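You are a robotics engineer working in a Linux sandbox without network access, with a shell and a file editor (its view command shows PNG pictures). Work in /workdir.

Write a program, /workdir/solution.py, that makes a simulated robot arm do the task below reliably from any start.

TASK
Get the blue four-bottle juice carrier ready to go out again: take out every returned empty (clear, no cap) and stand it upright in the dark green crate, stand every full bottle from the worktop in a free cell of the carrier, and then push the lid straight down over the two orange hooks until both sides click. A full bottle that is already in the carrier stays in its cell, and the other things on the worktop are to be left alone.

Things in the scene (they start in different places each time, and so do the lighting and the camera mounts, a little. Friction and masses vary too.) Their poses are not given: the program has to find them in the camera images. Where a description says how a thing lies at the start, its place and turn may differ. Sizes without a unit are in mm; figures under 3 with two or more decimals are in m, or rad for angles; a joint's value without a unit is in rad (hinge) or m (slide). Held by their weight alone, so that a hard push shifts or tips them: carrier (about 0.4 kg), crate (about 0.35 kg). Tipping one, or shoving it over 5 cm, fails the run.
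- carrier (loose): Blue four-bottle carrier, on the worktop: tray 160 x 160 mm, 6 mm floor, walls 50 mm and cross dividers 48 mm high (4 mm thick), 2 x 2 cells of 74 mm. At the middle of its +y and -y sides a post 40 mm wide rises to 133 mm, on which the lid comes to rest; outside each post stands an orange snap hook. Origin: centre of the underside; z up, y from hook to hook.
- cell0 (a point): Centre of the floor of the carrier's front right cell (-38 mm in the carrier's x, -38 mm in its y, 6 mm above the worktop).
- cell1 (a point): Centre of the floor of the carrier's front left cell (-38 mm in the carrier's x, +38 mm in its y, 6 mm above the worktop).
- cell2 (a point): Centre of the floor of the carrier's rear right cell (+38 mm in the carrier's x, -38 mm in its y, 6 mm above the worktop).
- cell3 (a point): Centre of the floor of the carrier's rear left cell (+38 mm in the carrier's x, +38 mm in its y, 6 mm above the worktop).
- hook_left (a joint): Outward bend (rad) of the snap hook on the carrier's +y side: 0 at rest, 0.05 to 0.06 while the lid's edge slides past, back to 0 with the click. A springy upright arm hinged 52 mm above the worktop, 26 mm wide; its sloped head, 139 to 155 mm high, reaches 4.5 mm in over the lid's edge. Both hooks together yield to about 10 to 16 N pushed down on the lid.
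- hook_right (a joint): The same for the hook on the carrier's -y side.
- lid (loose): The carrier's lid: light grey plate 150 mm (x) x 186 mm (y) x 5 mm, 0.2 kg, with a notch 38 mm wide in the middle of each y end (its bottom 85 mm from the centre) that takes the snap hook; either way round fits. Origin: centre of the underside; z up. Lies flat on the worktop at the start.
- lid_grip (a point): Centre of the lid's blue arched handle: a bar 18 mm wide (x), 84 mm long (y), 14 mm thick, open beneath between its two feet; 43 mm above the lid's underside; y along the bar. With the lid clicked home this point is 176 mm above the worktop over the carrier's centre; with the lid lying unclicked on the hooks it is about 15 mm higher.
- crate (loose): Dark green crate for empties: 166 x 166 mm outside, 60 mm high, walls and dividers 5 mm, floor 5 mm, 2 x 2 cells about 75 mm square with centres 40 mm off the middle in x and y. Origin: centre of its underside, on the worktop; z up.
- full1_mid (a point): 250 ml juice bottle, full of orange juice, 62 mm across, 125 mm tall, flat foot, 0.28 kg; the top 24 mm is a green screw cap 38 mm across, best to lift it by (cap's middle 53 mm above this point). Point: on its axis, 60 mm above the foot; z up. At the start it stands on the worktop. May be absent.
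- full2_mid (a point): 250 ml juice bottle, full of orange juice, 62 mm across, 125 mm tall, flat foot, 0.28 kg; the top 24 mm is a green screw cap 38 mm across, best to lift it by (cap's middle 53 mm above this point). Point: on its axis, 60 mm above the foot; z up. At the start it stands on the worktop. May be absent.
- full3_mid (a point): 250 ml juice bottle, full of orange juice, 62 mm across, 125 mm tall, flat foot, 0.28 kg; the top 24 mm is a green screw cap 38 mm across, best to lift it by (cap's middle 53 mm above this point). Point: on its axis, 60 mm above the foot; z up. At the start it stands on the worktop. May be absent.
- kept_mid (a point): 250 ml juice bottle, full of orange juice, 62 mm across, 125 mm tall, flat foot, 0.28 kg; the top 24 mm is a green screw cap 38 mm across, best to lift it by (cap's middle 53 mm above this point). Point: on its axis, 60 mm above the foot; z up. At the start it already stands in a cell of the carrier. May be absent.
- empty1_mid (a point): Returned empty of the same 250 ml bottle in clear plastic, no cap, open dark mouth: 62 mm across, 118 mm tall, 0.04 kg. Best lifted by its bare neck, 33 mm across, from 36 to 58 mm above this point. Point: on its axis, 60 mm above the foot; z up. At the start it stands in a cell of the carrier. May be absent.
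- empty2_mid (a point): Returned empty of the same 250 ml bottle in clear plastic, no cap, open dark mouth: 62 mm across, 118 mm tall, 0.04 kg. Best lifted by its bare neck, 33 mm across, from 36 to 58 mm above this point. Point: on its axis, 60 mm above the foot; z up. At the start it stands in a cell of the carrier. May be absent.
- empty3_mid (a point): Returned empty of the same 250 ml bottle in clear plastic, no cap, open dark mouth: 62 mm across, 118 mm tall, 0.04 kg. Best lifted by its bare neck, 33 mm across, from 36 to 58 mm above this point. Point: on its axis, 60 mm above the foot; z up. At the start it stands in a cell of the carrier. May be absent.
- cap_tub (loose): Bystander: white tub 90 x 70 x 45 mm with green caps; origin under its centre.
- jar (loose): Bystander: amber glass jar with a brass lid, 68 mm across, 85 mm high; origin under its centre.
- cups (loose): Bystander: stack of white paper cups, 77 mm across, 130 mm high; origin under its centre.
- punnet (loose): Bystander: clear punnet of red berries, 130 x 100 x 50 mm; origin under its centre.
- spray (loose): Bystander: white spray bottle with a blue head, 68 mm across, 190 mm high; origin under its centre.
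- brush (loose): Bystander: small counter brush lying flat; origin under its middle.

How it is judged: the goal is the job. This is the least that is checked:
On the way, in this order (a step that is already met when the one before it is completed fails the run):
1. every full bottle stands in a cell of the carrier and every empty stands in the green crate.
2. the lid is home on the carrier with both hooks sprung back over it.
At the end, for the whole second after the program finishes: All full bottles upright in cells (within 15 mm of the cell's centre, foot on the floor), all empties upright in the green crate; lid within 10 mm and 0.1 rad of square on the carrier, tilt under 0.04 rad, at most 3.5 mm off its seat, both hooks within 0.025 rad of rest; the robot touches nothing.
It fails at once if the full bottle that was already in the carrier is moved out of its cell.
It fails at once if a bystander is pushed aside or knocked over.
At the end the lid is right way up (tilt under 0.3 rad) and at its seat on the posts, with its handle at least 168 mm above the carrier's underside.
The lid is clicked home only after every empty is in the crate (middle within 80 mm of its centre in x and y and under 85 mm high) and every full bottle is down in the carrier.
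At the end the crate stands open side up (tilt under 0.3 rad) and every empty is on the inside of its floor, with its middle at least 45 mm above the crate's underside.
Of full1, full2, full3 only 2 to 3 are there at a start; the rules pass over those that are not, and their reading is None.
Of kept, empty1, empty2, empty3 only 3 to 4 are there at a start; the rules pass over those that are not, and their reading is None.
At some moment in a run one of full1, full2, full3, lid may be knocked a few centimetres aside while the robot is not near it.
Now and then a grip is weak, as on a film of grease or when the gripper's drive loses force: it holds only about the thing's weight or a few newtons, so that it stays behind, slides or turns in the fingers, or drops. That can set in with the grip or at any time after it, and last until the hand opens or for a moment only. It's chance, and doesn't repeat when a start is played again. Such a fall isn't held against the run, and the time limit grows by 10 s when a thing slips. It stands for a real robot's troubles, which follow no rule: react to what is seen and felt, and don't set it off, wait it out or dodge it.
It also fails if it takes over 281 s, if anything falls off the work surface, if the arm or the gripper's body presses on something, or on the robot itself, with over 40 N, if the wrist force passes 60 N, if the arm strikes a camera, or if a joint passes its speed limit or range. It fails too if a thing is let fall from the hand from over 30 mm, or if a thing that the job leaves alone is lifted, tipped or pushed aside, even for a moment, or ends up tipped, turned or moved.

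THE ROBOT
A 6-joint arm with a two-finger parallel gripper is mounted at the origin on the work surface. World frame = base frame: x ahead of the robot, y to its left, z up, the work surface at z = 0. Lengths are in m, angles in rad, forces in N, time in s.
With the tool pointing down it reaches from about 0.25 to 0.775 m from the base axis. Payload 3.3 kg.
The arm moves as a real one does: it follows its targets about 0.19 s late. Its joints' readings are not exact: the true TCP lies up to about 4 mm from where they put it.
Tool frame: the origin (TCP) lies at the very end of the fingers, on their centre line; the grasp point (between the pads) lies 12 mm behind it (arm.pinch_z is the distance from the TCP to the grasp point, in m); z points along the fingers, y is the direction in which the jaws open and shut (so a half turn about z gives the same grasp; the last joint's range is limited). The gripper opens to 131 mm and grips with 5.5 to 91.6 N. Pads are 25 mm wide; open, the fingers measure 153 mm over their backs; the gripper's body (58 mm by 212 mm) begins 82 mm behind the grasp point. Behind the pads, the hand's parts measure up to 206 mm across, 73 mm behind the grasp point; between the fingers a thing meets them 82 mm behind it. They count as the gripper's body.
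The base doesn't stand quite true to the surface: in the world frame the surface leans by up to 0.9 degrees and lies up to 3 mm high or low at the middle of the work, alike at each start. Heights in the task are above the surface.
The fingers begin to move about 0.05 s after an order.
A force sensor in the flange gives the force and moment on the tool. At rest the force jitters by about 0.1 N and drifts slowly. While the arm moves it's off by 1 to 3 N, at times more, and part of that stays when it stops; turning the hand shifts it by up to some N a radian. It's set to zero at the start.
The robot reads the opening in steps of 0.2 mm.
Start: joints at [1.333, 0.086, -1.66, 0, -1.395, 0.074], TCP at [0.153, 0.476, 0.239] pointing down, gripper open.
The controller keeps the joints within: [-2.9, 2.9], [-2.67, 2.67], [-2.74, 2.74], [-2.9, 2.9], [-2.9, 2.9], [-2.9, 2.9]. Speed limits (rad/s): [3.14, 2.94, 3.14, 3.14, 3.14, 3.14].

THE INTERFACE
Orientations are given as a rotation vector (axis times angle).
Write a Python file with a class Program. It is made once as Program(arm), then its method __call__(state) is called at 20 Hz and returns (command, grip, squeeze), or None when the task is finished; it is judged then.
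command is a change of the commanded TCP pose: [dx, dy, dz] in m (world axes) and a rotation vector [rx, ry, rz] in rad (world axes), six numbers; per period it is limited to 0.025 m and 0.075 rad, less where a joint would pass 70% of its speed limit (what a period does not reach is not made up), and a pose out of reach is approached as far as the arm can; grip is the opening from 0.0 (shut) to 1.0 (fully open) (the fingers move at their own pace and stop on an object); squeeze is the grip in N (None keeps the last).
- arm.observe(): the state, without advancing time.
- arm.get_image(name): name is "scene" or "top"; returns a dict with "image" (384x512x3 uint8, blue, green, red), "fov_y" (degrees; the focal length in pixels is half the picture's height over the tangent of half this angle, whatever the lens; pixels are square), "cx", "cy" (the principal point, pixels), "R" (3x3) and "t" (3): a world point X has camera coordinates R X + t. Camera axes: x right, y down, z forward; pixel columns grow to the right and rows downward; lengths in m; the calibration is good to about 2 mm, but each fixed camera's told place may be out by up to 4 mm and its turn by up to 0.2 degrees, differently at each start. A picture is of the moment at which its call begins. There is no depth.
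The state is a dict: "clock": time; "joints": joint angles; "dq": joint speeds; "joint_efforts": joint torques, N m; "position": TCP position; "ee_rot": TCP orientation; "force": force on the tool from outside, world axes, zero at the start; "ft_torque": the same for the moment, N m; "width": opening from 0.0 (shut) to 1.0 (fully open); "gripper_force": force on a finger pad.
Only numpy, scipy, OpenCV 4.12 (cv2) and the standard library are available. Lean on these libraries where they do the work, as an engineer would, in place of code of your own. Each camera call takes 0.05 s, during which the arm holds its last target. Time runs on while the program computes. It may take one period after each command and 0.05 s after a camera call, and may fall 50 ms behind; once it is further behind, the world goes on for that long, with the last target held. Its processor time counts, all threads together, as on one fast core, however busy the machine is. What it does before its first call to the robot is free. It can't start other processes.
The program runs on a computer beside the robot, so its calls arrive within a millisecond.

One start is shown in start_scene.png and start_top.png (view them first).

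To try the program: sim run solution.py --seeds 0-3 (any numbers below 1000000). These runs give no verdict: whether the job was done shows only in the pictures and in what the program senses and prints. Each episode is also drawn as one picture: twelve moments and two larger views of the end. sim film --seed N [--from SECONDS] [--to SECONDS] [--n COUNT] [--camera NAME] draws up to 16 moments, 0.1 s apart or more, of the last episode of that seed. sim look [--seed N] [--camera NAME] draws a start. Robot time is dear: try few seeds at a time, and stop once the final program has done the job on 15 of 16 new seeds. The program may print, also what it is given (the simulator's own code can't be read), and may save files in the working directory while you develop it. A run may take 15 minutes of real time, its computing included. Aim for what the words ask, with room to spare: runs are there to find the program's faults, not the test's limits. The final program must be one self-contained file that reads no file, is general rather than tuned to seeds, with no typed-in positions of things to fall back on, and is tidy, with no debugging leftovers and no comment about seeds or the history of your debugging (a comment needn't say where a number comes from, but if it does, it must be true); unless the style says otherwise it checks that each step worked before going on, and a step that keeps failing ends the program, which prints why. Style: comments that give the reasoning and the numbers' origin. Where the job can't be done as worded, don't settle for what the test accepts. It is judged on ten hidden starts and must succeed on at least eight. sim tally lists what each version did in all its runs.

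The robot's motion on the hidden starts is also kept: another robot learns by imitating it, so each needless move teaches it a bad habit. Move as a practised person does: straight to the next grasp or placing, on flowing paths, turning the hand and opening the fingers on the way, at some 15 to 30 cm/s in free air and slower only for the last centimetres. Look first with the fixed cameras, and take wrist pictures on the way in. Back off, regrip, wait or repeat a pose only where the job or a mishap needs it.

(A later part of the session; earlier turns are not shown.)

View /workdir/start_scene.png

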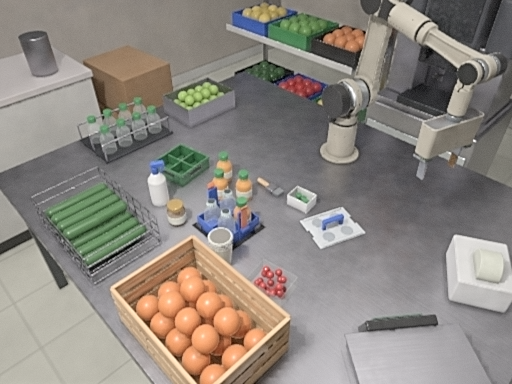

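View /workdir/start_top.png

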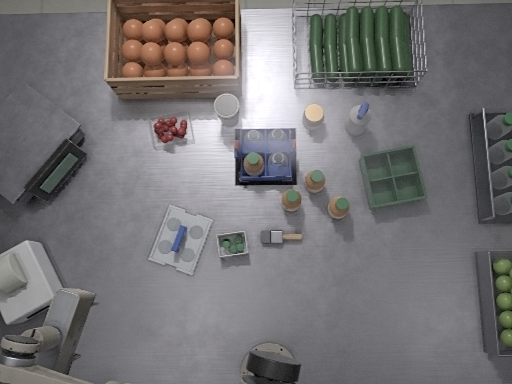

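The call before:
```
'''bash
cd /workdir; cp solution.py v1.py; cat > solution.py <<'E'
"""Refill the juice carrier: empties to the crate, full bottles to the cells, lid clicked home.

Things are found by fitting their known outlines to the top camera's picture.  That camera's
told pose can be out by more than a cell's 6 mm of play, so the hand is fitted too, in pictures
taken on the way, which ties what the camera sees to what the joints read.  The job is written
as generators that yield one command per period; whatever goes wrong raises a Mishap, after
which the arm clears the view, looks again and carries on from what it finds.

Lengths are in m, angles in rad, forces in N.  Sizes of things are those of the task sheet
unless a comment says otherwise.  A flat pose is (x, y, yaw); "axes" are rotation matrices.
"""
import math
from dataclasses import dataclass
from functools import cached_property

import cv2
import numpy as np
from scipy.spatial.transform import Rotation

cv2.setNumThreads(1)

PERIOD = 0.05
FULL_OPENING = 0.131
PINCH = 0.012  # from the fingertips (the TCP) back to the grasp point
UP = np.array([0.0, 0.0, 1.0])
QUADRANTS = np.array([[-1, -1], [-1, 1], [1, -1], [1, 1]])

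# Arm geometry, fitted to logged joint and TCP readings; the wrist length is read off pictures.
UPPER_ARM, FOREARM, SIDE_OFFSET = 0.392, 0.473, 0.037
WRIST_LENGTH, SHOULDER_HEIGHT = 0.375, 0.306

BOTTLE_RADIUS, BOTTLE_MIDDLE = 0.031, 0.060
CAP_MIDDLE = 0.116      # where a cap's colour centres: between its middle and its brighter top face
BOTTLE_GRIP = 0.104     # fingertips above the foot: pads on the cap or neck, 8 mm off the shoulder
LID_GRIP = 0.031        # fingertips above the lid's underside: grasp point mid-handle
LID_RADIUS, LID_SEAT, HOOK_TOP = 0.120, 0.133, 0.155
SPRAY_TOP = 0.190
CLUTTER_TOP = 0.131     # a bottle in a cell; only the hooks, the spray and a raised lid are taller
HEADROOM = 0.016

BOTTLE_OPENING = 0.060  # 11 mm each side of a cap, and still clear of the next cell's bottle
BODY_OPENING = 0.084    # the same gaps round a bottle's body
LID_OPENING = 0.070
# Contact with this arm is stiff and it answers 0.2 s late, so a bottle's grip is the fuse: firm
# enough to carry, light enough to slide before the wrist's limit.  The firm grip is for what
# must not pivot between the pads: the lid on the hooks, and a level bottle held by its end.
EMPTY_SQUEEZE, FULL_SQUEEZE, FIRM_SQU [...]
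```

        newcomers = [xy for xy in caps if all(dist(xy, bottle.xy) > 0.012 for bottle in fulls)]
        for bottle in fulls:
            found = [xy for xy in caps if dist(xy, bottle.xy) <= 0.012]
            if not found and top.sees(bottle.xy, CAP_MIDDLE + bottle.floor, 0.04):
                found = [xy for xy in newcomers if dist(xy, bottle.xy) < 0.11 and not bottle.tray]
                if not found and bottle.tray:
                    raise Mishap("a full bottle is not in its cell")
                if not found:
                    bottle.xy = bottle.xy + np.inf  # out of sight: the next survey has to find it
            if found and not bottle.tray:
                bottle.xy = found[0]
        lid = self.lid
        if lid and lid.on_worktop and top.sees(lid.xy, 0.04, 0.07):
            pose, score = fit(top, LID_EDGES, [*lid.xy, lid.yaw], 0.003, 0.02, rounds=2)
            pose = pose if score > LID_SCORE else find_lid(top)
            if pose is not None:
                lid.origin, lid.axes = at(pose, 0.0), yawed(pose[2])

    def has_left(self, thing, scene):
        """Whether the scene camera, which saw a thing's colour in its place before, no longer does."""
        colour, points = thing.marks
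        before, now = (view.sample(getattr(view, colour), points) for view in (self.surveyed_scene, scene))
        telling = (before > 0.12) & (scene.sample(scene.hidden, points) == 0)
        return np.count_nonzero(telling & (now < before / 3)) >= 3

    def accounted_for(self, top):
        """Pixels of the top picture that show the arm, standing bottles or the lid."""
        solids = [np.vstack([at(bottle.xy + ring(0.028), z) for z in (0.02, 0.1)]) for bottle in self.bottles]
        if self.lid:
            solids.append(box(self.lid.origin, self.lid.axes, (-0.06, 0.06), (-0.08, 0.08), (0.0, 0.005)))
        return top.hidden | top.mask(solids)

    # ---- room to move

    def tall_things(self):
        """Columns (x, y, radius, top) round the hooks with their posts, the spray and the lid."""
        posts = place(self.carrier.pose, grid([-0.012, 0.0, 0.012], [-0.084, 0.084]).reshape(-1, 2))
        columns = [(*xy, 0.009, HOOK_TOP) for xy in posts] + [(*xy, 0.045, SPRAY_TOP) for xy in self.sprays]
        if self.lid:
            columns.append((*self.lid.xy, 0.09, self.lid.height + max(0.05, LID_RADIUS * np.sin(self.lid.tilt))))
        return np.array(columns)

    def obstacles(self, besides=None):
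        """Columns round all that is known to stand on the worktop."""
        columns = [self.tall_things()]
        for bottle in self.bottles:
            if bottle is not besides:
                columns += [(*bottle.xy, 0.021, CLUTTER_TOP), (*bottle.xy, BOTTLE_RADIUS, 0.085)]
        walls = grid([-0.08, 0.0, 0.08], np.linspace(-0.08, 0.08, 11)).reshape(-1, 2)
        for tray in self.trays:
            columns += [(*xy, 0.004, tray.rim) for xy in place(tray.pose, np.vstack([walls, walls[:, ::-1]]))]
        return np.vstack(columns)

    def skyline(self, xy, radius):
        """Height to stay above at each point, for a thing of this radius."""
        columns = self.tall_things()
        near = dist(xy[:, None], columns) < columns[:, 2] + radius + 0.01
        return np.maximum(near * columns[:, 3], CLUTTER_TOP).max(axis=1) + HEADROOM

    def bare_spot(self, top):
        """The plainest patch of worktop on an arc near the base, where a leaning hand has room."""
        spots = np.vstack([ring(radius, 60) for radius in (0.29, 0.33)])
        spots = spots[spots[:, 0] > 0.1]
        patches = at(spots[:, None] + np.vstack([ring(radius) for radius in np.linspace(0.01, 0.1, 10)]), 0.02)

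        def busy(view):
            return np.linalg.norm(view.sample(view.slopes, patches), axis=2) > 0.05

        clutter = np.where(top.sample(top.hidden, patches) > 0, busy(self.first_views[0]), busy(top)).mean(axis=1)
        room = np.minimum(dist(spots[:, None], self.obstacles()).min(axis=1), 0.2)
        return spots[np.argmin(3 * clutter - room + 0.02 * np.abs(spots[:, 1]))]

    def next_transfer(self, start):
        """First (bottle, cell) of the order of work with the shortest way round, ending at the lid."""
        cells = {tray: [tuple(xy) for xy in tray.cells] for tray in self.trays}

        def search(here, todo, free):
            if not todo:
                return math.dist(here, self.lid.xy), None
            options = [(math.inf, None)]
            for bottle in todo:
                tray, xy = self.home(bottle), tuple(bottle.xy)
                ways = [(math.dist(xy, cells[tray][cell]), cell) for owner, cell in free if owner is tray]
                if ways:
                    way, cell = min(ways)
                    rest, _ = search(cells[tray][cell], [other for other in todo if other is not bottle],
                                     free - {(tray, cell)} | {(bottle.tray, bottle.cell)})
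                    options.append((math.dist(here, xy) + way + rest, (bottle, cell)))
            return min(options, key=lambda option: option[0])

        todo = [bottle for bottle in self.bottles if bottle.tray is not self.home(bottle)]
        free = {(tray, cell) for tray in self.trays for cell in range(4)} - {(b.tray, b.cell) for b in self.bottles}
        length, transfer = search(tuple(start[:2]), todo, free)
        if length == math.inf:
            raise GiveUp("there are more bottles than free cells")
        return transfer


def crowding(obstacles, tcp, axes, opening):
    """By how much the open fingers, the hand and the wrist lack a 12 mm gap to the obstacles."""
    sides = np.outer([-1, 1], [opening / 2, opening / 2 + 0.011]).ravel()
    points = np.vstack([box(tcp, axes, (-0.0125, 0.0125), sides, (0.0, -0.03, -0.06)),
                        box(tcp, axes, (-0.03, 0.03), np.linspace(-0.106, 0.106, 9), (-0.085, -0.14, -0.2)),
                        box(tcp, axes, (-0.04, 0.04), (-0.04, 0.04), (-0.27, -WRIST_LENGTH))])
    near = obstacles[obstacles[:, 3] > points[:, 2].min() - 0.012]
    gaps = np.maximum(dist(points[:, None], near) - near[:, 2], points[:, 2:] - near[:, 3])
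    return 0.012 - gaps.min(initial=0.012)


@dataclass
class Hold:
    """Where a held bottle's foot is and where its axis points, in the hand's frame."""
    foot: np.ndarray
    axis: np.ndarray

    def pose(self, foot, axes):
        """The TCP pose, with these axes, that brings the foot to a point."""
        return foot - axes @ self.foot, axes


# ---------------------------------------------------------------- paths

def line(start, goal):
    return np.linspace(start, goal, int(np.linalg.norm(goal - start) / 0.002) + 2)


def arch(start, goal, floor):
    """Up, over and down in one curve, as low as floor(xy) allows once 4 mm away from either end."""
    length = dist(start, goal)
    run, rise = min(length / 2, 0.08), 0.05
    along = np.linspace(0, 1, 200)
    xy = start[:2] + along[:, None] * (goal - start)[:2]
    from_end = np.minimum(along, 1 - along) * length
    need = np.where(from_end > 0.004, floor(xy), 0.0)
    sag = rise * (1 - np.sqrt(np.minimum(from_end / max(run, 1e-6), 1))) ** 2  # of the rounded corners
    top = np.max(need + sag * (need > np.where(along < 0.5, start[2], goal[2])))
    corners = [np.r_[end[:2], max(top, end[2])] for end in (start, goal)]
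    t = np.linspace(0, 1, 50)[:, None]
    halves = []
    for end, corner, other in zip((start, goal), corners, corners[::-1]):
        foot = corner - UP * min(rise, corner[2] - end[2])
        head = corner + (other - corner) * run / max(length, 1e-6)
        halves.append(np.vstack([line(end, foot), (1 - t) ** 2 * foot + 2 * t * (1 - t) * corner + t ** 2 * head]))
    return np.vstack([halves[0], line(halves[0][-1], halves[1][-1]), halves[1][::-1]])


class Path:
    """A curve timed for speed, acceleration and joint limits.

    The hand turns on the way across, or all along if `across` is false.  `slow` lists
    (length, speed) limits for the end of the curve.
    """

    def __init__(self, points, axes, goal_axes, slow=(), across=True):
        swing = Rotation.from_matrix(goal_axes @ axes.T).as_rotvec()
        steps = np.linalg.norm(np.diff(points, axis=0), axis=1)
        share = np.r_[0, np.cumsum((dist(points[1:], points[:-1]) if across else steps) + 1e-7)]
        share /= share[-1]
        share = share * share * (3 - 2 * share)
        # One measure of progress for both: at cruising speed the hand turns at TURN_RATE.
        turns = np.diff(share) * np.linalg.norm(swing) * CRUISE / TURN_RATE
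        progress = np.r_[0, np.cumsum(np.hypot(steps, turns) + 1e-9)]
        s, ds = np.linspace(0, progress[-1], int(progress[-1] / 0.0015) + 5, retstep=True)
        self.points = np.stack([np.interp(s, progress, column) for column in points.T], axis=1)
        self.frames = rotation(np.interp(s, progress, share)[:, None] * swing) @ axes
        self.to_go = np.interp(s, progress, steps.sum() - np.r_[0, np.cumsum(steps)])
        joints = joint_angles(self.points, self.frames)
        self.feasible = within_range(joints)
        curvature = np.linalg.norm(np.gradient(np.gradient(self.points, ds, axis=0), ds, axis=0), axis=1)
        joint_rate = np.abs(np.gradient(joints, ds, axis=0)).max(axis=1)
        speed = np.minimum(np.sqrt(1.0 / (curvature + 1e-6)),  # 1 m/s^2 sideways
                           1.25 / (joint_rate + 1e-6))         # rad/s, so that no step is cut short
        for last, most in [(np.inf, CRUISE), *slow]:
            speed = np.where(self.to_go < last, np.minimum(speed, most), speed)
        speed[[0, -1]] = 0.0
        ramp = 2 * ACCELERATION * s
        speed = np.sqrt(np.maximum(np.minimum(np.minimum.accumulate(speed ** 2 - ramp) + ramp,
                                              np.minimum.accumulate((speed ** 2 + ramp)[::-1])[::-1] - ramp), 0))
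        self.times = np.r_[0, np.cumsum(2 * ds / (speed[1:] + speed[:-1]))]
        self.duration = self.times[-1] + 0.15

    def time_at(self, to_go):
        return np.interp(to_go, self.to_go[::-1], self.times[::-1])

    def pose(self, time):
        """Averaged over 0.15 s, because a jerk makes the joints lag unequally and the TCP swerve."""
        index = np.interp(time - np.linspace(0, 0.15, 7), self.times, np.arange(len(self.times))).mean()
        low = min(int(index), len(self.points) - 2)
        blend = np.array([low + 1 - index, index - low])
        axes = Rotation.from_matrix(np.tensordot(blend, self.frames[low:low + 2], 1)).as_matrix()
        return blend @ self.points[low:low + 2], axes


# ---------------------------------------------------------------- the arm's basic moves

class Mover:
    """Moves, grips and pictures.  Poses given to it are in the top camera's coordinates."""

    def __init__(self, arm):
        self.arm = arm
        self.hand_eye = HandEye()
        self.world = None
        self.state = None
        self.lifts = []                  # the last readings of the upward force
        self.target = self.axes = None   # the commanded pose, as the joints read it
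        self.opening, self.squeeze = FULL_OPENING, EMPTY_SQUEEZE
        self.held_width = None

    def sense(self, state):
        self.state = state
        self.lifts = self.lifts[-15:] + [state["force"][2]]

    @property
    def width(self):
        return self.state["width"] * FULL_OPENING

    @property
    def here(self):
        return self.hand_eye.to_camera(self.target)

    def adopt_pose(self):
        self.target = np.array(self.state["position"])
        self.axes = rotation(self.state["ee_rot"])

    # ---- pictures

    def view(self, camera):
        """A picture with the arm masked out.  One from above is also a sighting of the hand."""
        state = self.arm.observe()
        shift = self.world.scene_shift if self.world and camera == "scene" else (0.0, 0.0)
        view = View(self.arm.get_image(camera), shift)
        view.tcp, view.axes = state["position"], rotation(state["ee_rot"])
        if camera == "top" and view.axes[2, 2] < -0.999:
            self.hand_eye.sight(view, view.tcp, view.axes)
        view.hidden = view.mask(arm_solids(self.hand_eye.to_camera(view.tcp), view.axes))
        return view

    # ---- paths

    def over(self, poses, radius=0.05, hang=0.0, slow=()):
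        """The quickest arch to one of the poses, for something that hangs below the fingertips."""
        paths = []
        for goal, axes in poses:
            reach = radius if min(self.axes[2, 2], axes[2, 2], key=abs) < -0.98 else 0.2  # a leaning hand is wide
            points = arch(self.target, self.hand_eye.to_arm(goal),
                          lambda xy: surface(xy) + self.world.skyline(xy, reach) + hang)
            nearest = min(0.26, *np.hypot(*points[[0, -1], :2].T))  # keep off the base
            points[:, :2] *= np.maximum(nearest / np.hypot(*points[:, :2].T), 1.0)[:, None]
            paths.append(Path(points, self.axes, axes, slow))
        paths = [path for path in paths if path.feasible]
        if not paths:
            raise GiveUp(f"cannot reach {np.round(goal, 2)}")
        return min(paths, key=lambda path: path.duration)

    def straight(self, points, axes, slow=()):
        """Straight lines through points given as the joints read them."""
        corners = [self.target, *points]
        return Path(np.vstack([line(a, b) for a, b in zip(corners, corners[1:])]), self.axes, axes, slow, across=False)

    def follow(self, path, aim=None, watch=None, looks=(), limit=None, let_go=None, tolerance=0.003):
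        """Run a path and wait for the arm to arrive.

        The end is bent towards aim(); watch() is called with each length in `looks` to go.  An
        upward force over `limit` on the way down stops the arm, and opens the fingers to `let_go`.
        """
        look_times = sorted(path.time_at(to_go) for to_go in looks if to_go < path.to_go[0] - 0.02)
        time, bend, rest, looked = 0.0, np.zeros(3), None, False
        while time < path.duration or (time < path.duration + 0.6
                                       and np.linalg.norm(self.state["position"] - self.target) > tolerance):
            # A picture takes a period with the target held, so the steps on both sides are longer.
            look = bool(look_times) and time >= look_times[0] and not looked
            time += PERIOD * (1.5 if look or looked else 1.0)
            point, axes = path.pose(time)
            if aim:
                bend += np.clip(aim() - path.points[-1] - bend, -0.0015, 0.0015)
            yield from self.step(point + bend, axes)
            if limit and dist(point, path.points[-1]) < 0.006:
                rest = np.median(self.lifts) if rest is None else rest  # the sensor's zero wanders
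                if self.lifts[-1] - rest > limit:
                    if let_go:
                        self.held_width, self.opening = None, let_go
                    yield from self.rush(np.r_[self.target[:2], self.state["position"][2]])
                    raise Blocked("met something on the way down")
            looked = look
            if look:
                look_times.pop(0)
                watch()

    def rush(self, point):
        """Put the target at a point as fast as commands allow, to call off a move under way."""
        while (length := np.linalg.norm(point - self.target)) > 1e-6:
            yield from self.step(self.target + (point - self.target) * min(0.02 / length, 1.0), self.axes)

    def hold(self, periods):
        for _ in range(periods):
            yield from self.step(self.target, self.axes)

    def step(self, point, axes):
        """One period: command a pose, then check the grip on what is carried."""
        change = np.r_[point - self.target, Rotation.from_matrix(axes @ self.axes.T).as_rotvec()]
        self.target, self.axes = point, axes
        yield change, self.opening / FULL_OPENING, self.squeeze
        if self.held_width and self.width < self.held_width - 0.005:
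            raise Mishap("it slipped out of the fingers")
        if self.held_width and self.lift_off is not None:
            if self.state["position"][2] > self.lift_off:
                self.lift_off = None
            elif self.state["gripper_force"] < 0.88 * self.squeeze:
                raise WeakGrip("the grip has gone weak")

    # ---- fingers

    def grip(self, width, squeeze):
        """Close on something of this width.  The wait for the fingers is used for a picture."""
        self.opening, self.squeeze = 0.0, squeeze
        yield from self.hold(1)
        self.view("top")
        for _ in range(15):
            before = self.width
            yield from self.hold(1)
            if abs(self.width - before) < 0.0005 and (self.state["gripper_force"] > 2.0 or self.width < 0.005):
                break
        if abs(self.width - width) > 0.006:
            raise Mishap("the fingers did not close on it")
        self.held_width, self.lift_off = width, None

    def release(self, opening):
        """Open the fingers; returns the picture from above taken meanwhile."""
        self.held_width, self.opening = None, opening
        yield from self.hold(1)
        top = self.view("top")
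        for _ in range(10):
            if self.width > opening - 0.012:
                return top
            yield from self.hold(1)
        raise Mishap("the fingers did not open")

    def carry(self, path, **how):
        """Follow a path with something just gripped.  A grip felt to fail before lift-off is taken anew."""
        start, axes, width = self.target, self.axes, self.held_width
        for retry in (True, True, False):
            self.lift_off = self.state["position"][2] + 0.0015 if retry else None
            try:
                return (yield from self.follow(path, **how))
            except WeakGrip as mishap:
                print(f"{self.state['clock']:.1f} s: {mishap}")
                self.held_width, self.opening = None, width + 0.014
                yield from self.rush(start)
                yield from self.hold(5)
                yield from self.follow(self.straight([start], axes))
                yield from self.grip(width, self.squeeze)


# ---------------------------------------------------------------- the job

class Program(Mover):
    def __init__(self, arm):
        super().__init__(arm)
        self.steps = self.run()
        self.site = None  # where to look first after a mishap

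    def __call__(self, state):
        self.sense(state)
        return next(self.steps, None)

    def run(self):
        self.adopt_pose()
        try:
            self.world = World(self.view("top"), self.view("scene"))
            yield from self.work()
            print("done: the bottles are exchanged and the lid is seen to be home")
        except GiveUp as reason:
            print("giving up:", reason)

    def work(self):
        world, stray = self.world, None
        for _ in range(MAX_ROUNDS):
            try:
                if stray:
                    yield from self.stand_up(stray)
                else:
                    while transfer := world.next_transfer(self.target):
                        yield from self.move_bottle(*transfer)
                    yield from self.close_carrier()
            except Mishap as mishap:
                print(f"{self.state['clock']:.1f} s: {mishap}")
            stray = yield from self.look_again()
            if world.lid_is_home():
                if stray or world.next_transfer(self.target):
                    raise GiveUp("the lid is on, but a bottle is out of place")
                return
        raise GiveUp("too many mishaps")

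    # ---- bottles

    def move_bottle(self, bottle, cell):
        world = self.world
        tray = world.home(bottle)
        # A bottle gripped off centre stays off centre.  If the hand does not turn while carrying
        # it, what is left of the camera's error cancels between the pick and the cell.
        axes = self.roomy_axes(bottle, bottle.xy, tray.cells[cell])
        yield from self.reach(bottle, lambda: at(bottle.xy, bottle.floor + BOTTLE_GRIP), axes, BOTTLE_OPENING)
        world.bottles.remove(bottle)
        yield from self.grip(*((0.038, FULL_SQUEEZE) if bottle.full else (0.033, EMPTY_SQUEEZE)))
        spot = tray.cells[cell]
        foot = at(spot, tray.floor + 0.001)
        hold = Hold(foot=BOTTLE_GRIP * UP, axis=-UP)
        slow = [(tray.rim - tray.floor + 0.004, 0.07)]
        poses = [hold.pose(foot, axes) for axes in either_way(self.roomy_axes(bottle, spot))]
        path = self.over(poses, BOTTLE_RADIUS, BOTTLE_GRIP, slow)
        for retry in (True, True, False):
            try:
                yield from self.carry(path, limit=TOUCH_FORCE, tolerance=0.0015)
                break
            except Blocked:
                # One that slid in the fingers meets the floor early, but by less than a cap's height.
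                if self.state["position"][2] < path.points[-1, 2] + 0.024:
                    break
            print(f"{self.state['clock']:.1f} s: the bottle caught on the cell's rim")
            before, hold = hold, (yield from self.inspect(bottle.full, hold))
            if not retry or before.axis @ hold.axis > np.cos(0.04):  # not explained by its turning
                world.bottles.append(Bottle(bottle.full, (yield from self.set_upright(hold, BOTTLE_OPENING))))
                raise Mishap("set it down, to look at the cell and grip it anew")
            goal, axes = hold.pose(foot, aligning(self.axes @ hold.axis, UP) @ self.axes)
            goal = self.hand_eye.to_arm(goal)
            yield from self.follow(self.straight([np.r_[goal[:2], self.target[2]]], axes))
            path = self.straight([goal], axes, slow)
        world.bottles.append(Bottle(bottle.full, spot, tray, cell))
        world.track((yield from self.release(BOTTLE_OPENING)))

    def roomy_axes(self, bottle, *spots):
        """The least turn of the hand that leaves it room at these spots, the first foremost."""
        now, obstacles = jaw_yaw(self.axes), self.world.obstacles(besides=bottle)
        found, least = None, np.inf
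        for swing in sorted(np.linspace(-1.6, 1.6, 33), key=abs):
            if abs(swing) > least:
                break
            axes = hand_axes(now + swing)
            cost = abs(swing) + sum(weight * crowding(obstacles, at(xy, BOTTLE_GRIP + 0.003), axes, BOTTLE_OPENING)
                                    for weight, xy in zip((300, 100), spots))
            if cost < least:
                found, least = axes, cost
        return found

    def inspect(self, full, hold):
        """Lift a held bottle past the scene camera, to see how it has turned about the jaws' axis."""
        swing, slide, aside = grid(np.linspace(-0.7, 0.7, 57), np.linspace(-0.002, 0.016, 4),
                                   [-0.003, 0.0, 0.003]).reshape(-1, 3).T
        pinch = -PINCH * UP
        axis = rotation(np.outer(swing, [0.0, 1.0, 0.0])) @ hold.axis
        feet = pinch - axis * (BOTTLE_GRIP + PINCH + slide)[:, None] + np.outer(aside, [1.0, 0.0, 0.0])
        scores = []

        def watch():
            scene = self.view("scene")
            middles = self.hand_eye.to_camera(scene.tcp) + (feet + BOTTLE_MIDDLE * axis) @ scene.axes.T
            scores.append(bottle_scores(scene, self.world.first_views[1], middles, axis @ scene.axes.T, full))

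        # A clear bottle is faint, so several pictures against different backgrounds are added up.
        yield from self.follow(self.straight([self.target + 0.08 * UP], self.axes, [(np.inf, 0.1)]),
                               watch=watch, looks=(0.05, 0.03, 0.01))
        watch()
        found = np.sum(scores, axis=0).argmax()
        return Hold(feet[found], axis[found])

    def stand_up(self, stray):
        """Stand a fallen bottle on a bare spot, by turning the hand about the jaws' axis.

        The hand can lean only so far each way, so a bottle that has to be taken from straight
        above is first laid on that spot, and there gripped anew from over its top.
        """
        along, tcp, axes = self.stray_grasp(stray)
        by_body = along < 0.08
        self.opening, self.site = BODY_OPENING if by_body else BOTTLE_OPENING - 0.006, stray.middle
        path = self.over([(tcp, axes) for axes in either_way(axes)], slow=[(0.06, 0.06), (0.035, 0.025)])
        yield from self.follow(path, limit=TOUCH_FORCE)
        yield from self.grip(*((2 * BOTTLE_RADIUS, FULL_SQUEEZE) if by_body else (0.0355, FIRM_SQUEEZE)))
        foot = stray.middle - BOTTLE_MIDDLE * stray.axis
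        hold = Hold((foot - tcp) @ self.axes, stray.axis @ self.axes)
        spot = self.world.bare_spot(self.last_top)
        if -hold.axis[2] < np.cos(MAX_LEAN):
            hold = yield from self.lay_and_regrip(hold, spot)
        self.world.bottles.append(Bottle(stray.full, (yield from self.set_upright(hold, BODY_OPENING, spot))))

    def stray_grasp(self, stray):
        """Where along a fallen bottle to grip it, and the hand's pose: jaws level, across its axis."""
        jaws, obstacles = unit(np.cross(stray.axis, UP) + 1e-9), self.world.obstacles()
        options = []
        for along in (0.060, 0.045, 0.030, 0.110):
            for lean in np.linspace(-0.8, 0.8, 9):
                axes = rotation(lean * jaws) @ hand_axes(np.arctan2(jaws[1], jaws[0]))
                tcp = stray.middle + (along - BOTTLE_MIDDLE) * stray.axis + PINCH * axes[:, 2]
                standing_lean = np.arccos(np.clip(-axes[:, 2] @ stray.axis, -1, 1))
                reachable = any(within_range(joint_angles(np.array([tcp, tcp + 0.2 * UP]), np.array([way, way])))
                                for way in either_way(axes))
                if reachable and standing_lean < np.pi / 2 + MAX_LEAN:
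                    cost = (300 * crowding(obstacles, tcp, axes, BODY_OPENING if along < 0.08 else BOTTLE_OPENING - 0.006)
                            + 0.5 * abs(lean) + (standing_lean > MAX_LEAN) + 15 * abs(along - BOTTLE_MIDDLE))
                    options.append(((along, tcp, axes), -cost))
        grasp = best(options, -6.0)
        if grasp is None:
            raise GiveUp("no room to grip the fallen bottle")
        return grasp

    def lay_and_regrip(self, hold, spot):
        axis = self.axes @ hold.axis
        level = aligning(axis, unit(axis * [1, 1, 0])) @ self.axes
        middle, poses = at(spot, BOTTLE_RADIUS), []
        for way in (-1, 1):  # across the line from the base, where the hand can lean both ways
            heading = np.r_[way * unit(spot)[::-1] * [-1, 1], 0.0]
            swing = np.arctan2(heading[1], heading[0]) - np.arctan2(axis[1], axis[0])
            poses.append(hold.pose(middle - BOTTLE_MIDDLE * heading, yawed(swing) @ level))
        yield from self.set_down(poses, BODY_OPENING)
        heading = self.axes @ hold.axis
        axes = aligning(self.axes[:, 2], -unit(heading + UP)) @ self.axes
        tcp = middle + PINCH * axes[:, 2]
        yield from self.follow(self.straight([self.hand_eye.to_arm(tcp)], axes), limit=TOUCH_FORCE)
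        yield from self.grip(2 * BOTTLE_RADIUS, FULL_SQUEEZE)
        return Hold((middle - BOTTLE_MIDDLE * heading - tcp) @ axes, heading @ axes)

    def set_upright(self, hold, opening, spot=None):
        """Stand the held bottle on a bare spot, which is returned."""
        spot = self.world.bare_spot(self.view("top")) if spot is None else spot
        upright = aligning(self.axes @ hold.axis, UP) @ self.axes
        obstacles = self.world.obstacles()
        poses = [hold.pose(at(spot, 0.0), yawed(swing) @ upright) for swing in np.linspace(-np.pi, np.pi, 16, endpoint=False)]
        gaps = [crowding(obstacles, *pose, opening) for pose in poses]
        yield from self.set_down([pose for pose, gap in zip(poses, gaps) if gap < min(gaps) + 0.002], opening)
        return spot

    def set_down(self, poses, opening):
        """Lower a bottle whose place in the hand is known only roughly until it touches, and let go."""
        self.site = poses[0][0]
        path = self.over([(tcp - 0.008 * UP, axes) for tcp, axes in poses], 0.1, 0.12, [(0.035, 0.04), (0.016, 0.01)])
        try:
            yield from self.carry(path, limit=TOUCH_FORCE, let_go=opening)
        except Blocked:
            pass
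        yield from self.release(opening)

    # ---- the lid

    def close_carrier(self):
        world = self.world
        lid, carrier, resting = world.lid, world.carrier, world.lid_on_carrier()
        yield from self.reach(lid, lambda: lid.origin + lid.axes[:, 2] * LID_GRIP, lid.axes @ hand_axes(0.0), LID_OPENING)
        world.lid = None
        yield from self.grip(0.018, FIRM_SQUEEZE)
        # Aim below the seat, as the arm gives a little, and let the force say when to stop.  The
        # hooks yield softly, but the posts are a hard stop and are met at a creep.
        overshoot = 0.008
        goal = at(carrier.pose, LID_SEAT + LID_GRIP - overshoot)
        ride = HOOK_TOP - LID_SEAT + overshoot
        slow = [(ride + 0.016, 0.05), (ride, 0.03), (overshoot, 0.01)]
        yaw = jaw_yaw(self.axes)
        axes = hand_axes(yaw + half_turn(carrier.pose[2] - yaw))
        offsets = [self.hand_eye.offset(goal)]

        def watch():
            """The hooks catch the lid only within 3 to 4 mm, so see where it really is in the hand."""
            top = self.view("top")
            expected = top.tcp + offsets[0] - LID_GRIP * UP
            edges = top.visible(LID_EDGES[:2], expected, yawed(jaw_yaw(top.axes)))
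            if edges:
                pose, score = fit(top, edges, [*expected[:2], jaw_yaw(top.axes)], 0.006, height=expected[2] - surface(expected))
                if score > LID_SCORE:
                    offsets.append(np.r_[pose[:2] - top.tcp[:2], 0.0])

        if resting:  # one side may have clicked, so it must not be lifted: centre it, then press
            end = goal - offsets[0]
            yield from self.follow(self.straight([np.r_[end[:2], self.target[2]]], self.axes, [(np.inf, 0.02)]))
            path, looks = self.straight([end], axes, [(np.inf, 0.015)]), ()
        else:
            hang = LID_GRIP + LID_RADIUS * np.sin(lid.tilt)
            path, looks = self.over([(goal, way) for way in either_way(axes)], LID_RADIUS, hang, slow), (ride + 0.06, ride + 0.02)
        try:
            yield from self.carry(path, aim=lambda: goal - np.mean(offsets, axis=0), watch=watch, looks=looks,
                                  limit=SEAT_FORCE, let_go=LID_OPENING)
        except Blocked:
            pass
        yield from self.release(LID_OPENING)
        world.lid, self.site = Lid.flat(carrier.pose, LID_SEAT), goal

    # ---- reaching and looking

    def reach(self, thing, grasp, axes, opening):
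        """Go to the grasp of a thing with open fingers, watching on the way that it stays put."""
        world, planned = self.world, grasp()
        self.opening, self.site = opening, planned
        loose = thing is world.lid and thing.on_worktop or thing is not world.lid and thing.full
        _, marks = thing.marks

        def watch():
            top = world.first_views[0]
            covered = top.sample(top.mask(arm_solids(self.state["position"], self.axes)), marks).any()
            if loose and covered:
                moved = world.has_left(thing, self.view("scene"))
            else:
                world.track(self.view("top"))
                moved = dist(grasp(), planned) > 0.008
            if moved:
                raise Mishap("the thing to pick up has been moved")

        path = self.over([(planned, way) for way in either_way(axes)], slow=[(0.02, 0.09)])
        # Pictures make the motion ripple, so they are taken only while they are of use.
        looks = np.arange(0.055, 1.0 if len(self.hand_eye.sightings) < 4 else 0.3 if loose else 0.0, 0.075)
        yield from self.follow(path, aim=lambda: self.hand_eye.to_arm(grasp()), watch=watch, looks=looks, limit=TOUCH_FORCE)
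        self.site = None

    def clear_view(self, points):
        """Move just far enough for both cameras to see the points."""
        world, yaw = self.world, jaw_yaw(self.axes)
        height = max(self.here[2], 0.22, world.skyline(self.here[None, :2], 0.05)[0] + 0.02)
        spots = self.here[:2] + np.vstack([ring(radius, 12) for radius in (0.1, 0.18, 0.26, 0.36, 0.5)])
        poses = [(np.r_[xy, height], hand_axes(yaw)) for xy in spots if xy[0] > 0.1 and 0.27 < np.hypot(*xy) < 0.68]
        if self.here[2] > CLUTTER_TOP + HEADROOM and self.axes[2, 2] < -0.999:
            poses.append((self.here, self.axes))

        def cost(pose):
            covered = [view.sample(view.mask(arm_solids(*pose)), points).mean() / 255 for view in world.first_views]
            return dist(pose[0], self.here) + 4 * covered[0] + 2 * covered[1]

        tcp, axes = min(poses, key=cost)
        yield from self.follow(self.over([(tcp, way) for way in either_way(axes)]))
        yield from self.hold(2)
        if np.linalg.norm(self.state["position"] - self.target) > 0.004:  # the controller cut a step short
            self.adopt_pose()

    def look_again(self):
        """Take stock, looking further afield while something is lost.  Returns a fallen bottle, if any."""
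        world = self.world
        site = self.here if self.site is None else self.site
        self.held_width, self.site = None, None
        self.opening = max(self.opening, BOTTLE_OPENING)
        around = site[:2] + np.vstack([ring(radius, 16) for radius in np.linspace(0.02, 0.42, 11)])
        around = np.array([xy for xy in around if in_work_area(xy)])
        points = np.vstack([at(around[dist(around, site) < 0.07], z) for z in (0.05, 0.14)])
        for attempt in range(4):
            yield from self.clear_view(points)
            views = top, scene = self.view("top"), self.view("scene")
            self.last_top = top
            world.survey(top, scene)
            lost = world.missing()
            if not lost and world.lid:
                return None
            if lost and attempt:
                stray = find_stray(views, world.first_views, lost[0], world.accounted_for(top))
                if stray and (yield from self.at_rest(stray, top)):
                    if stray.axis[2] < 0.95 or stray.middle[2] > BOTTLE_MIDDLE + 0.015:
                        return stray
                    xy = None if stray.full else find_mouth(top, stray.middle[:2], 0.0)
                    world.bottles.append(Bottle(stray.full, stray.middle[:2] if xy is None else xy))
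                    if not world.missing() and world.lid:
                        return None
            points = at(around, 0.05)
            covered = top.sample(top.hidden, points) > 0
            points = points[covered] if attempt and covered.any() else points[dist(points, site) < 0.25]
        raise GiveUp("cannot find a dropped bottle" if world.missing() else "cannot find the lid right way up")

    def at_rest(self, stray, before):
        """Whether a fallen bottle, which may still be rolling, is where it was found."""
        yield from self.hold(1)
        then, now = (bottle_scores(view, self.world.first_views[0], stray.middle[None], stray.axis, stray.full)[0]
                     for view in (before, self.view("top")))
        return now > 0.8 * then
E
python3 - <<'E'
s=open('/workdir/solution.py').read()
s=s.replace('''                if not found and bottle.tray:
                    raise Mishap("a full bottle is not in its cell")
                if not found:
                    bottle.xy = bottle.xy + np.inf  # out of sight: the next survey has to find it
''','''                if not found:
                    raise Mishap("a full bottle is not where it should be", bottle.xy)
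''')
s=s.replace('''    """A step did not go as planned; look again and go on from there."""
''','''    """A step did not go as planned; look again, first at the site if given, and go on from there."""

    def __init__(self, reason, site=None):
        super().__init__(reason)
        self.site = site
''')
s=s.replace('''        self.held_width = None

    def sense''','''        self.held_width = None           # of what is carried
        self.lift_off = None             # TCP height above which that has left its support

    def sense''')
s=s.replace("        self.site = None  # where to look first after a mishap\n","        self.last_top = None\n")
s=s.replace('''            try:
                if stray:''','''            site = None
            try:
                if stray:''').replace('''                print(f"{self.state['clock']:.1f} s: {mishap}")
            stray = yield from self.look_again()''','''                print(f"{self.state['clock']:.1f} s: {mishap}")
                site = mishap.site
            stray = yield from self.look_again(self.here if site is None else site)''')
s=s.replace('''self.opening, self.site = BODY_OPENING if by_body else BOTTLE_OPENING - 0.006, stray.middle''','''self.opening = BODY_OPENING if by_body else BOTTLE_OPENING - 0.006''')
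s=s.replace("        self.site = poses[0][0]\n","").replace("world.lid, self.site = Lid.flat(carrier.pose, LID_SEAT), goal","world.lid = Lid.flat(carrier.pose, LID_SEAT)")
s=s.replace("self.opening, self.site = opening, planned","self.opening = opening").replace('''limit=TOUCH_FORCE)
        self.site = None
''','''limit=TOUCH_FORCE)
''').replace('''has been moved")''','''has been moved", grasp())''')
s=s.replace("def look_again(self):","def look_again(self, site):").replace('''        site = self.here if self.site is None else self.site
        self.held_width, self.site = None, None
''','''        self.held_width = None
''')
open('/workdir/solution.py','w').write(s)
E
cat > t16.py <<'E'
from solution import *
import pickle,time
np.set_printoptions(precision=3,suppress=True,linewidth=200)
log,pics=pickle.load(open('logs/s1.pkl','rb'))
for l in log[::250]: print(l[0]['joints'],joint_angles(l[0]['position'][None],rotation(l[0]['ee_rot'])[None]))
def V(p,shift=(0,0)):
    v=View(p[2],shift); v.hidden=v.mask(arm_solids(p[1]['position'],rotation(p[1]['ee_rot']))); return v
for t in ('d1','d6','d7','d12','e7','e9','e14','e15','s1','s4','s8'):
    log,pics=pickle.load(open('logs/%s.pkl'%t,'rb')); w=World(V(pics[0]),V(pics[1])); top,sc=V(pics[-2]),V(pics[-1],w.scene_shift)
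    if t[0]!='d': w.lid=None
    t0=time.time(); w.survey(top,sc); t1=time.time()
    print(t,'%.1fs'%(t1-t0),w.missing(),len(w.bottles),w.lid and (w.lid.origin,round(w.lid.tilt,2),w.lid_is_home()),w.bare_spot(top))
    for f in w.missing():
        S=find_stray((top,sc),w.first_views,f,w.accounted_for(top)); print('    %.1fs'%(time.time()-t1),S, S and [bottle_scores(v,u,S.middle[None],S.axis,f) for v,u in zip((top,sc),w.first_views)])
ims=[]
log,pics=pickle.load(open('logs/s7.pkl','rb'))
for p in pics[2:60:7]+[pics[-1]]:
    v=V(p); im=p[2]['image'].copy(); im[cv2.Canny(v.hidden,1,2)>0]=(0,0,255); ims.append(im)
cv2.imwrite('g.png',np.vstack([np.hstack(ims[i:i+3]) for i in (0,3,7)]))
E
python3 t16.py; python3 - <<'E'
import sys; sys.path.insert(0,'/workdir')
from solution import *
from v import load
t=View(load(15)['top'][0]); print([(len(b),b.mean(0)) for b in t.blobs(t.blue>.05,.17,3)])
E
```

View /workdir/g.png

```text
[ 1.333  0.087 -1.661  0.    -1.395  0.074] [[1.333 0.088 1.66  0.    1.394 0.074]]
[ 0.158  0.352 -1.607  0.001 -1.183 -1.101] [[ 0.158  0.353  1.606  0.001  1.182 -1.101]]
[ 0.027  0.395 -1.569  0.001 -1.177 -1.732] [[ 0.027  0.396  1.568  0.001  1.177 -1.732]]
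[ 0.051  0.575 -1.314  0.001 -1.252 -1.709] [[ 0.051  0.576  1.314  0.001  1.251 -1.709]]
d1 0.1s [True] 6 (array([0.52 , 0.427, 0.002]), np.float64(0.0), np.False_) [ 0.17  -0.235]
    3.2s Stray(full=True, middle=array([ 0.44 , -0.03 ,  0.035]), axis=array([0.578, 0.524, 0.625])) [array([0.569]), array([0.722])]
d6 0.1s [True] 5 (array([ 0.423, -0.418, -0.002]), np.float64(0.0), np.False_) [ 0.235 -0.17 ]
    2.9s Stray(full=True, middle=array([ 0.732, -0.249,  0.031]), axis=array([0.424, 0.619, 0.661])) [array([0.525]), array([0.714])]
d7 0.1s [True] 5 (array([0.379, 0.453, 0.002]), np.float64(0.0), np.False_) [ 0.216 -0.194]
    3.1s Stray(full=True, middle=array([0.454, 0.133, 0.08 ]), axis=array([-0.158,  0.605, -0.78 ])) [array([0.864]), array([0.634])]
d12 0.1s [True] 6 (array([0.423, 0.445, 0.002]), np.float64(0.0), np.False_) [0.29 0.  ]
    2.9s Stray(full=True, middle=array([ 0.497, -0.076,  0.03 ]), axis=array([-0.936,  0.351,  0.   ])) [array([0.548]), array([0.588])]
e7 2.5s [False] 3 None [ 0.216 -0.194]
    3.1s Stray(full=False, middle=array([ 0.422, -0.283,  0.077]), axis=array([-0.175,  0.965, -0.193])) [array([0.589]), array([0.575])]
e9 1.4s [False] 4 None [ 0.288 -0.03 ]
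    3.3s Stray(full=False, middle=array([0.48 , 0.375, 0.079]), axis=array([-0.986, -0.165,  0.008])) [array([0.652]), array([0.685])]
e14 0.3s [False] 6 (array([ 0.514, -0.077,  0.03 ]), np.float64(0.22), np.False_) [ 0.194 -0.216]
    3.6s Stray(full=False, middle=array([0.154, 0.353, 0.032]), axis=array([0.999, 0.036, 0.   ])) [array([0.527]), array([0.696])]
e15 0.1s [False] 5 None [ 0.284 -0.06 ]
    3.5s Stray(full=False, middle=array([ 0.679, -0.243,  0.035]), axis=array([-0.517, -0.816, -0.258])) [array([0.392]), array([0.629])]
s1 0.4s [True] 7 (array([0.615, 0.033, 0.133]), np.float64(0.0), np.True_) [0.284 0.06 ]
    3.1s Stray(full=True, middle=array([ 0.769, -0.067,  0.037]), axis=array([ 0.178,  0.089, -0.98 ])) [array([0.637]), array([0.444])]
s4 0.5s [True] 5 (array([ 0.634, -0.016,  0.132]), np.float64(0.02), np.True_) [0.17  0.235]
    3.2s Stray(full=True, middle=array([0.765, 0.287, 0.036]), axis=array([-0.016,  0.148, -0.989])) [array([0.619]), array([0.419])]
s8 4.0s [True] 5 (array([ 0.671, -0.018,  0.131]), np.float64(0.01), np.True_) [ 0.251 -0.145]
    3.1s Stray(full=True, middle=array([ 0.838, -0.056,  0.029]), axis=array([ 0.236,  0.162, -0.958])) [array([0.589]), array([0.383])]
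[(2459, array([0.4931789 , 0.13753337])), (231, array([ 0.55163606, -0.30124556])), (165, array([ 0.75890441, -0.35401973]))]
```

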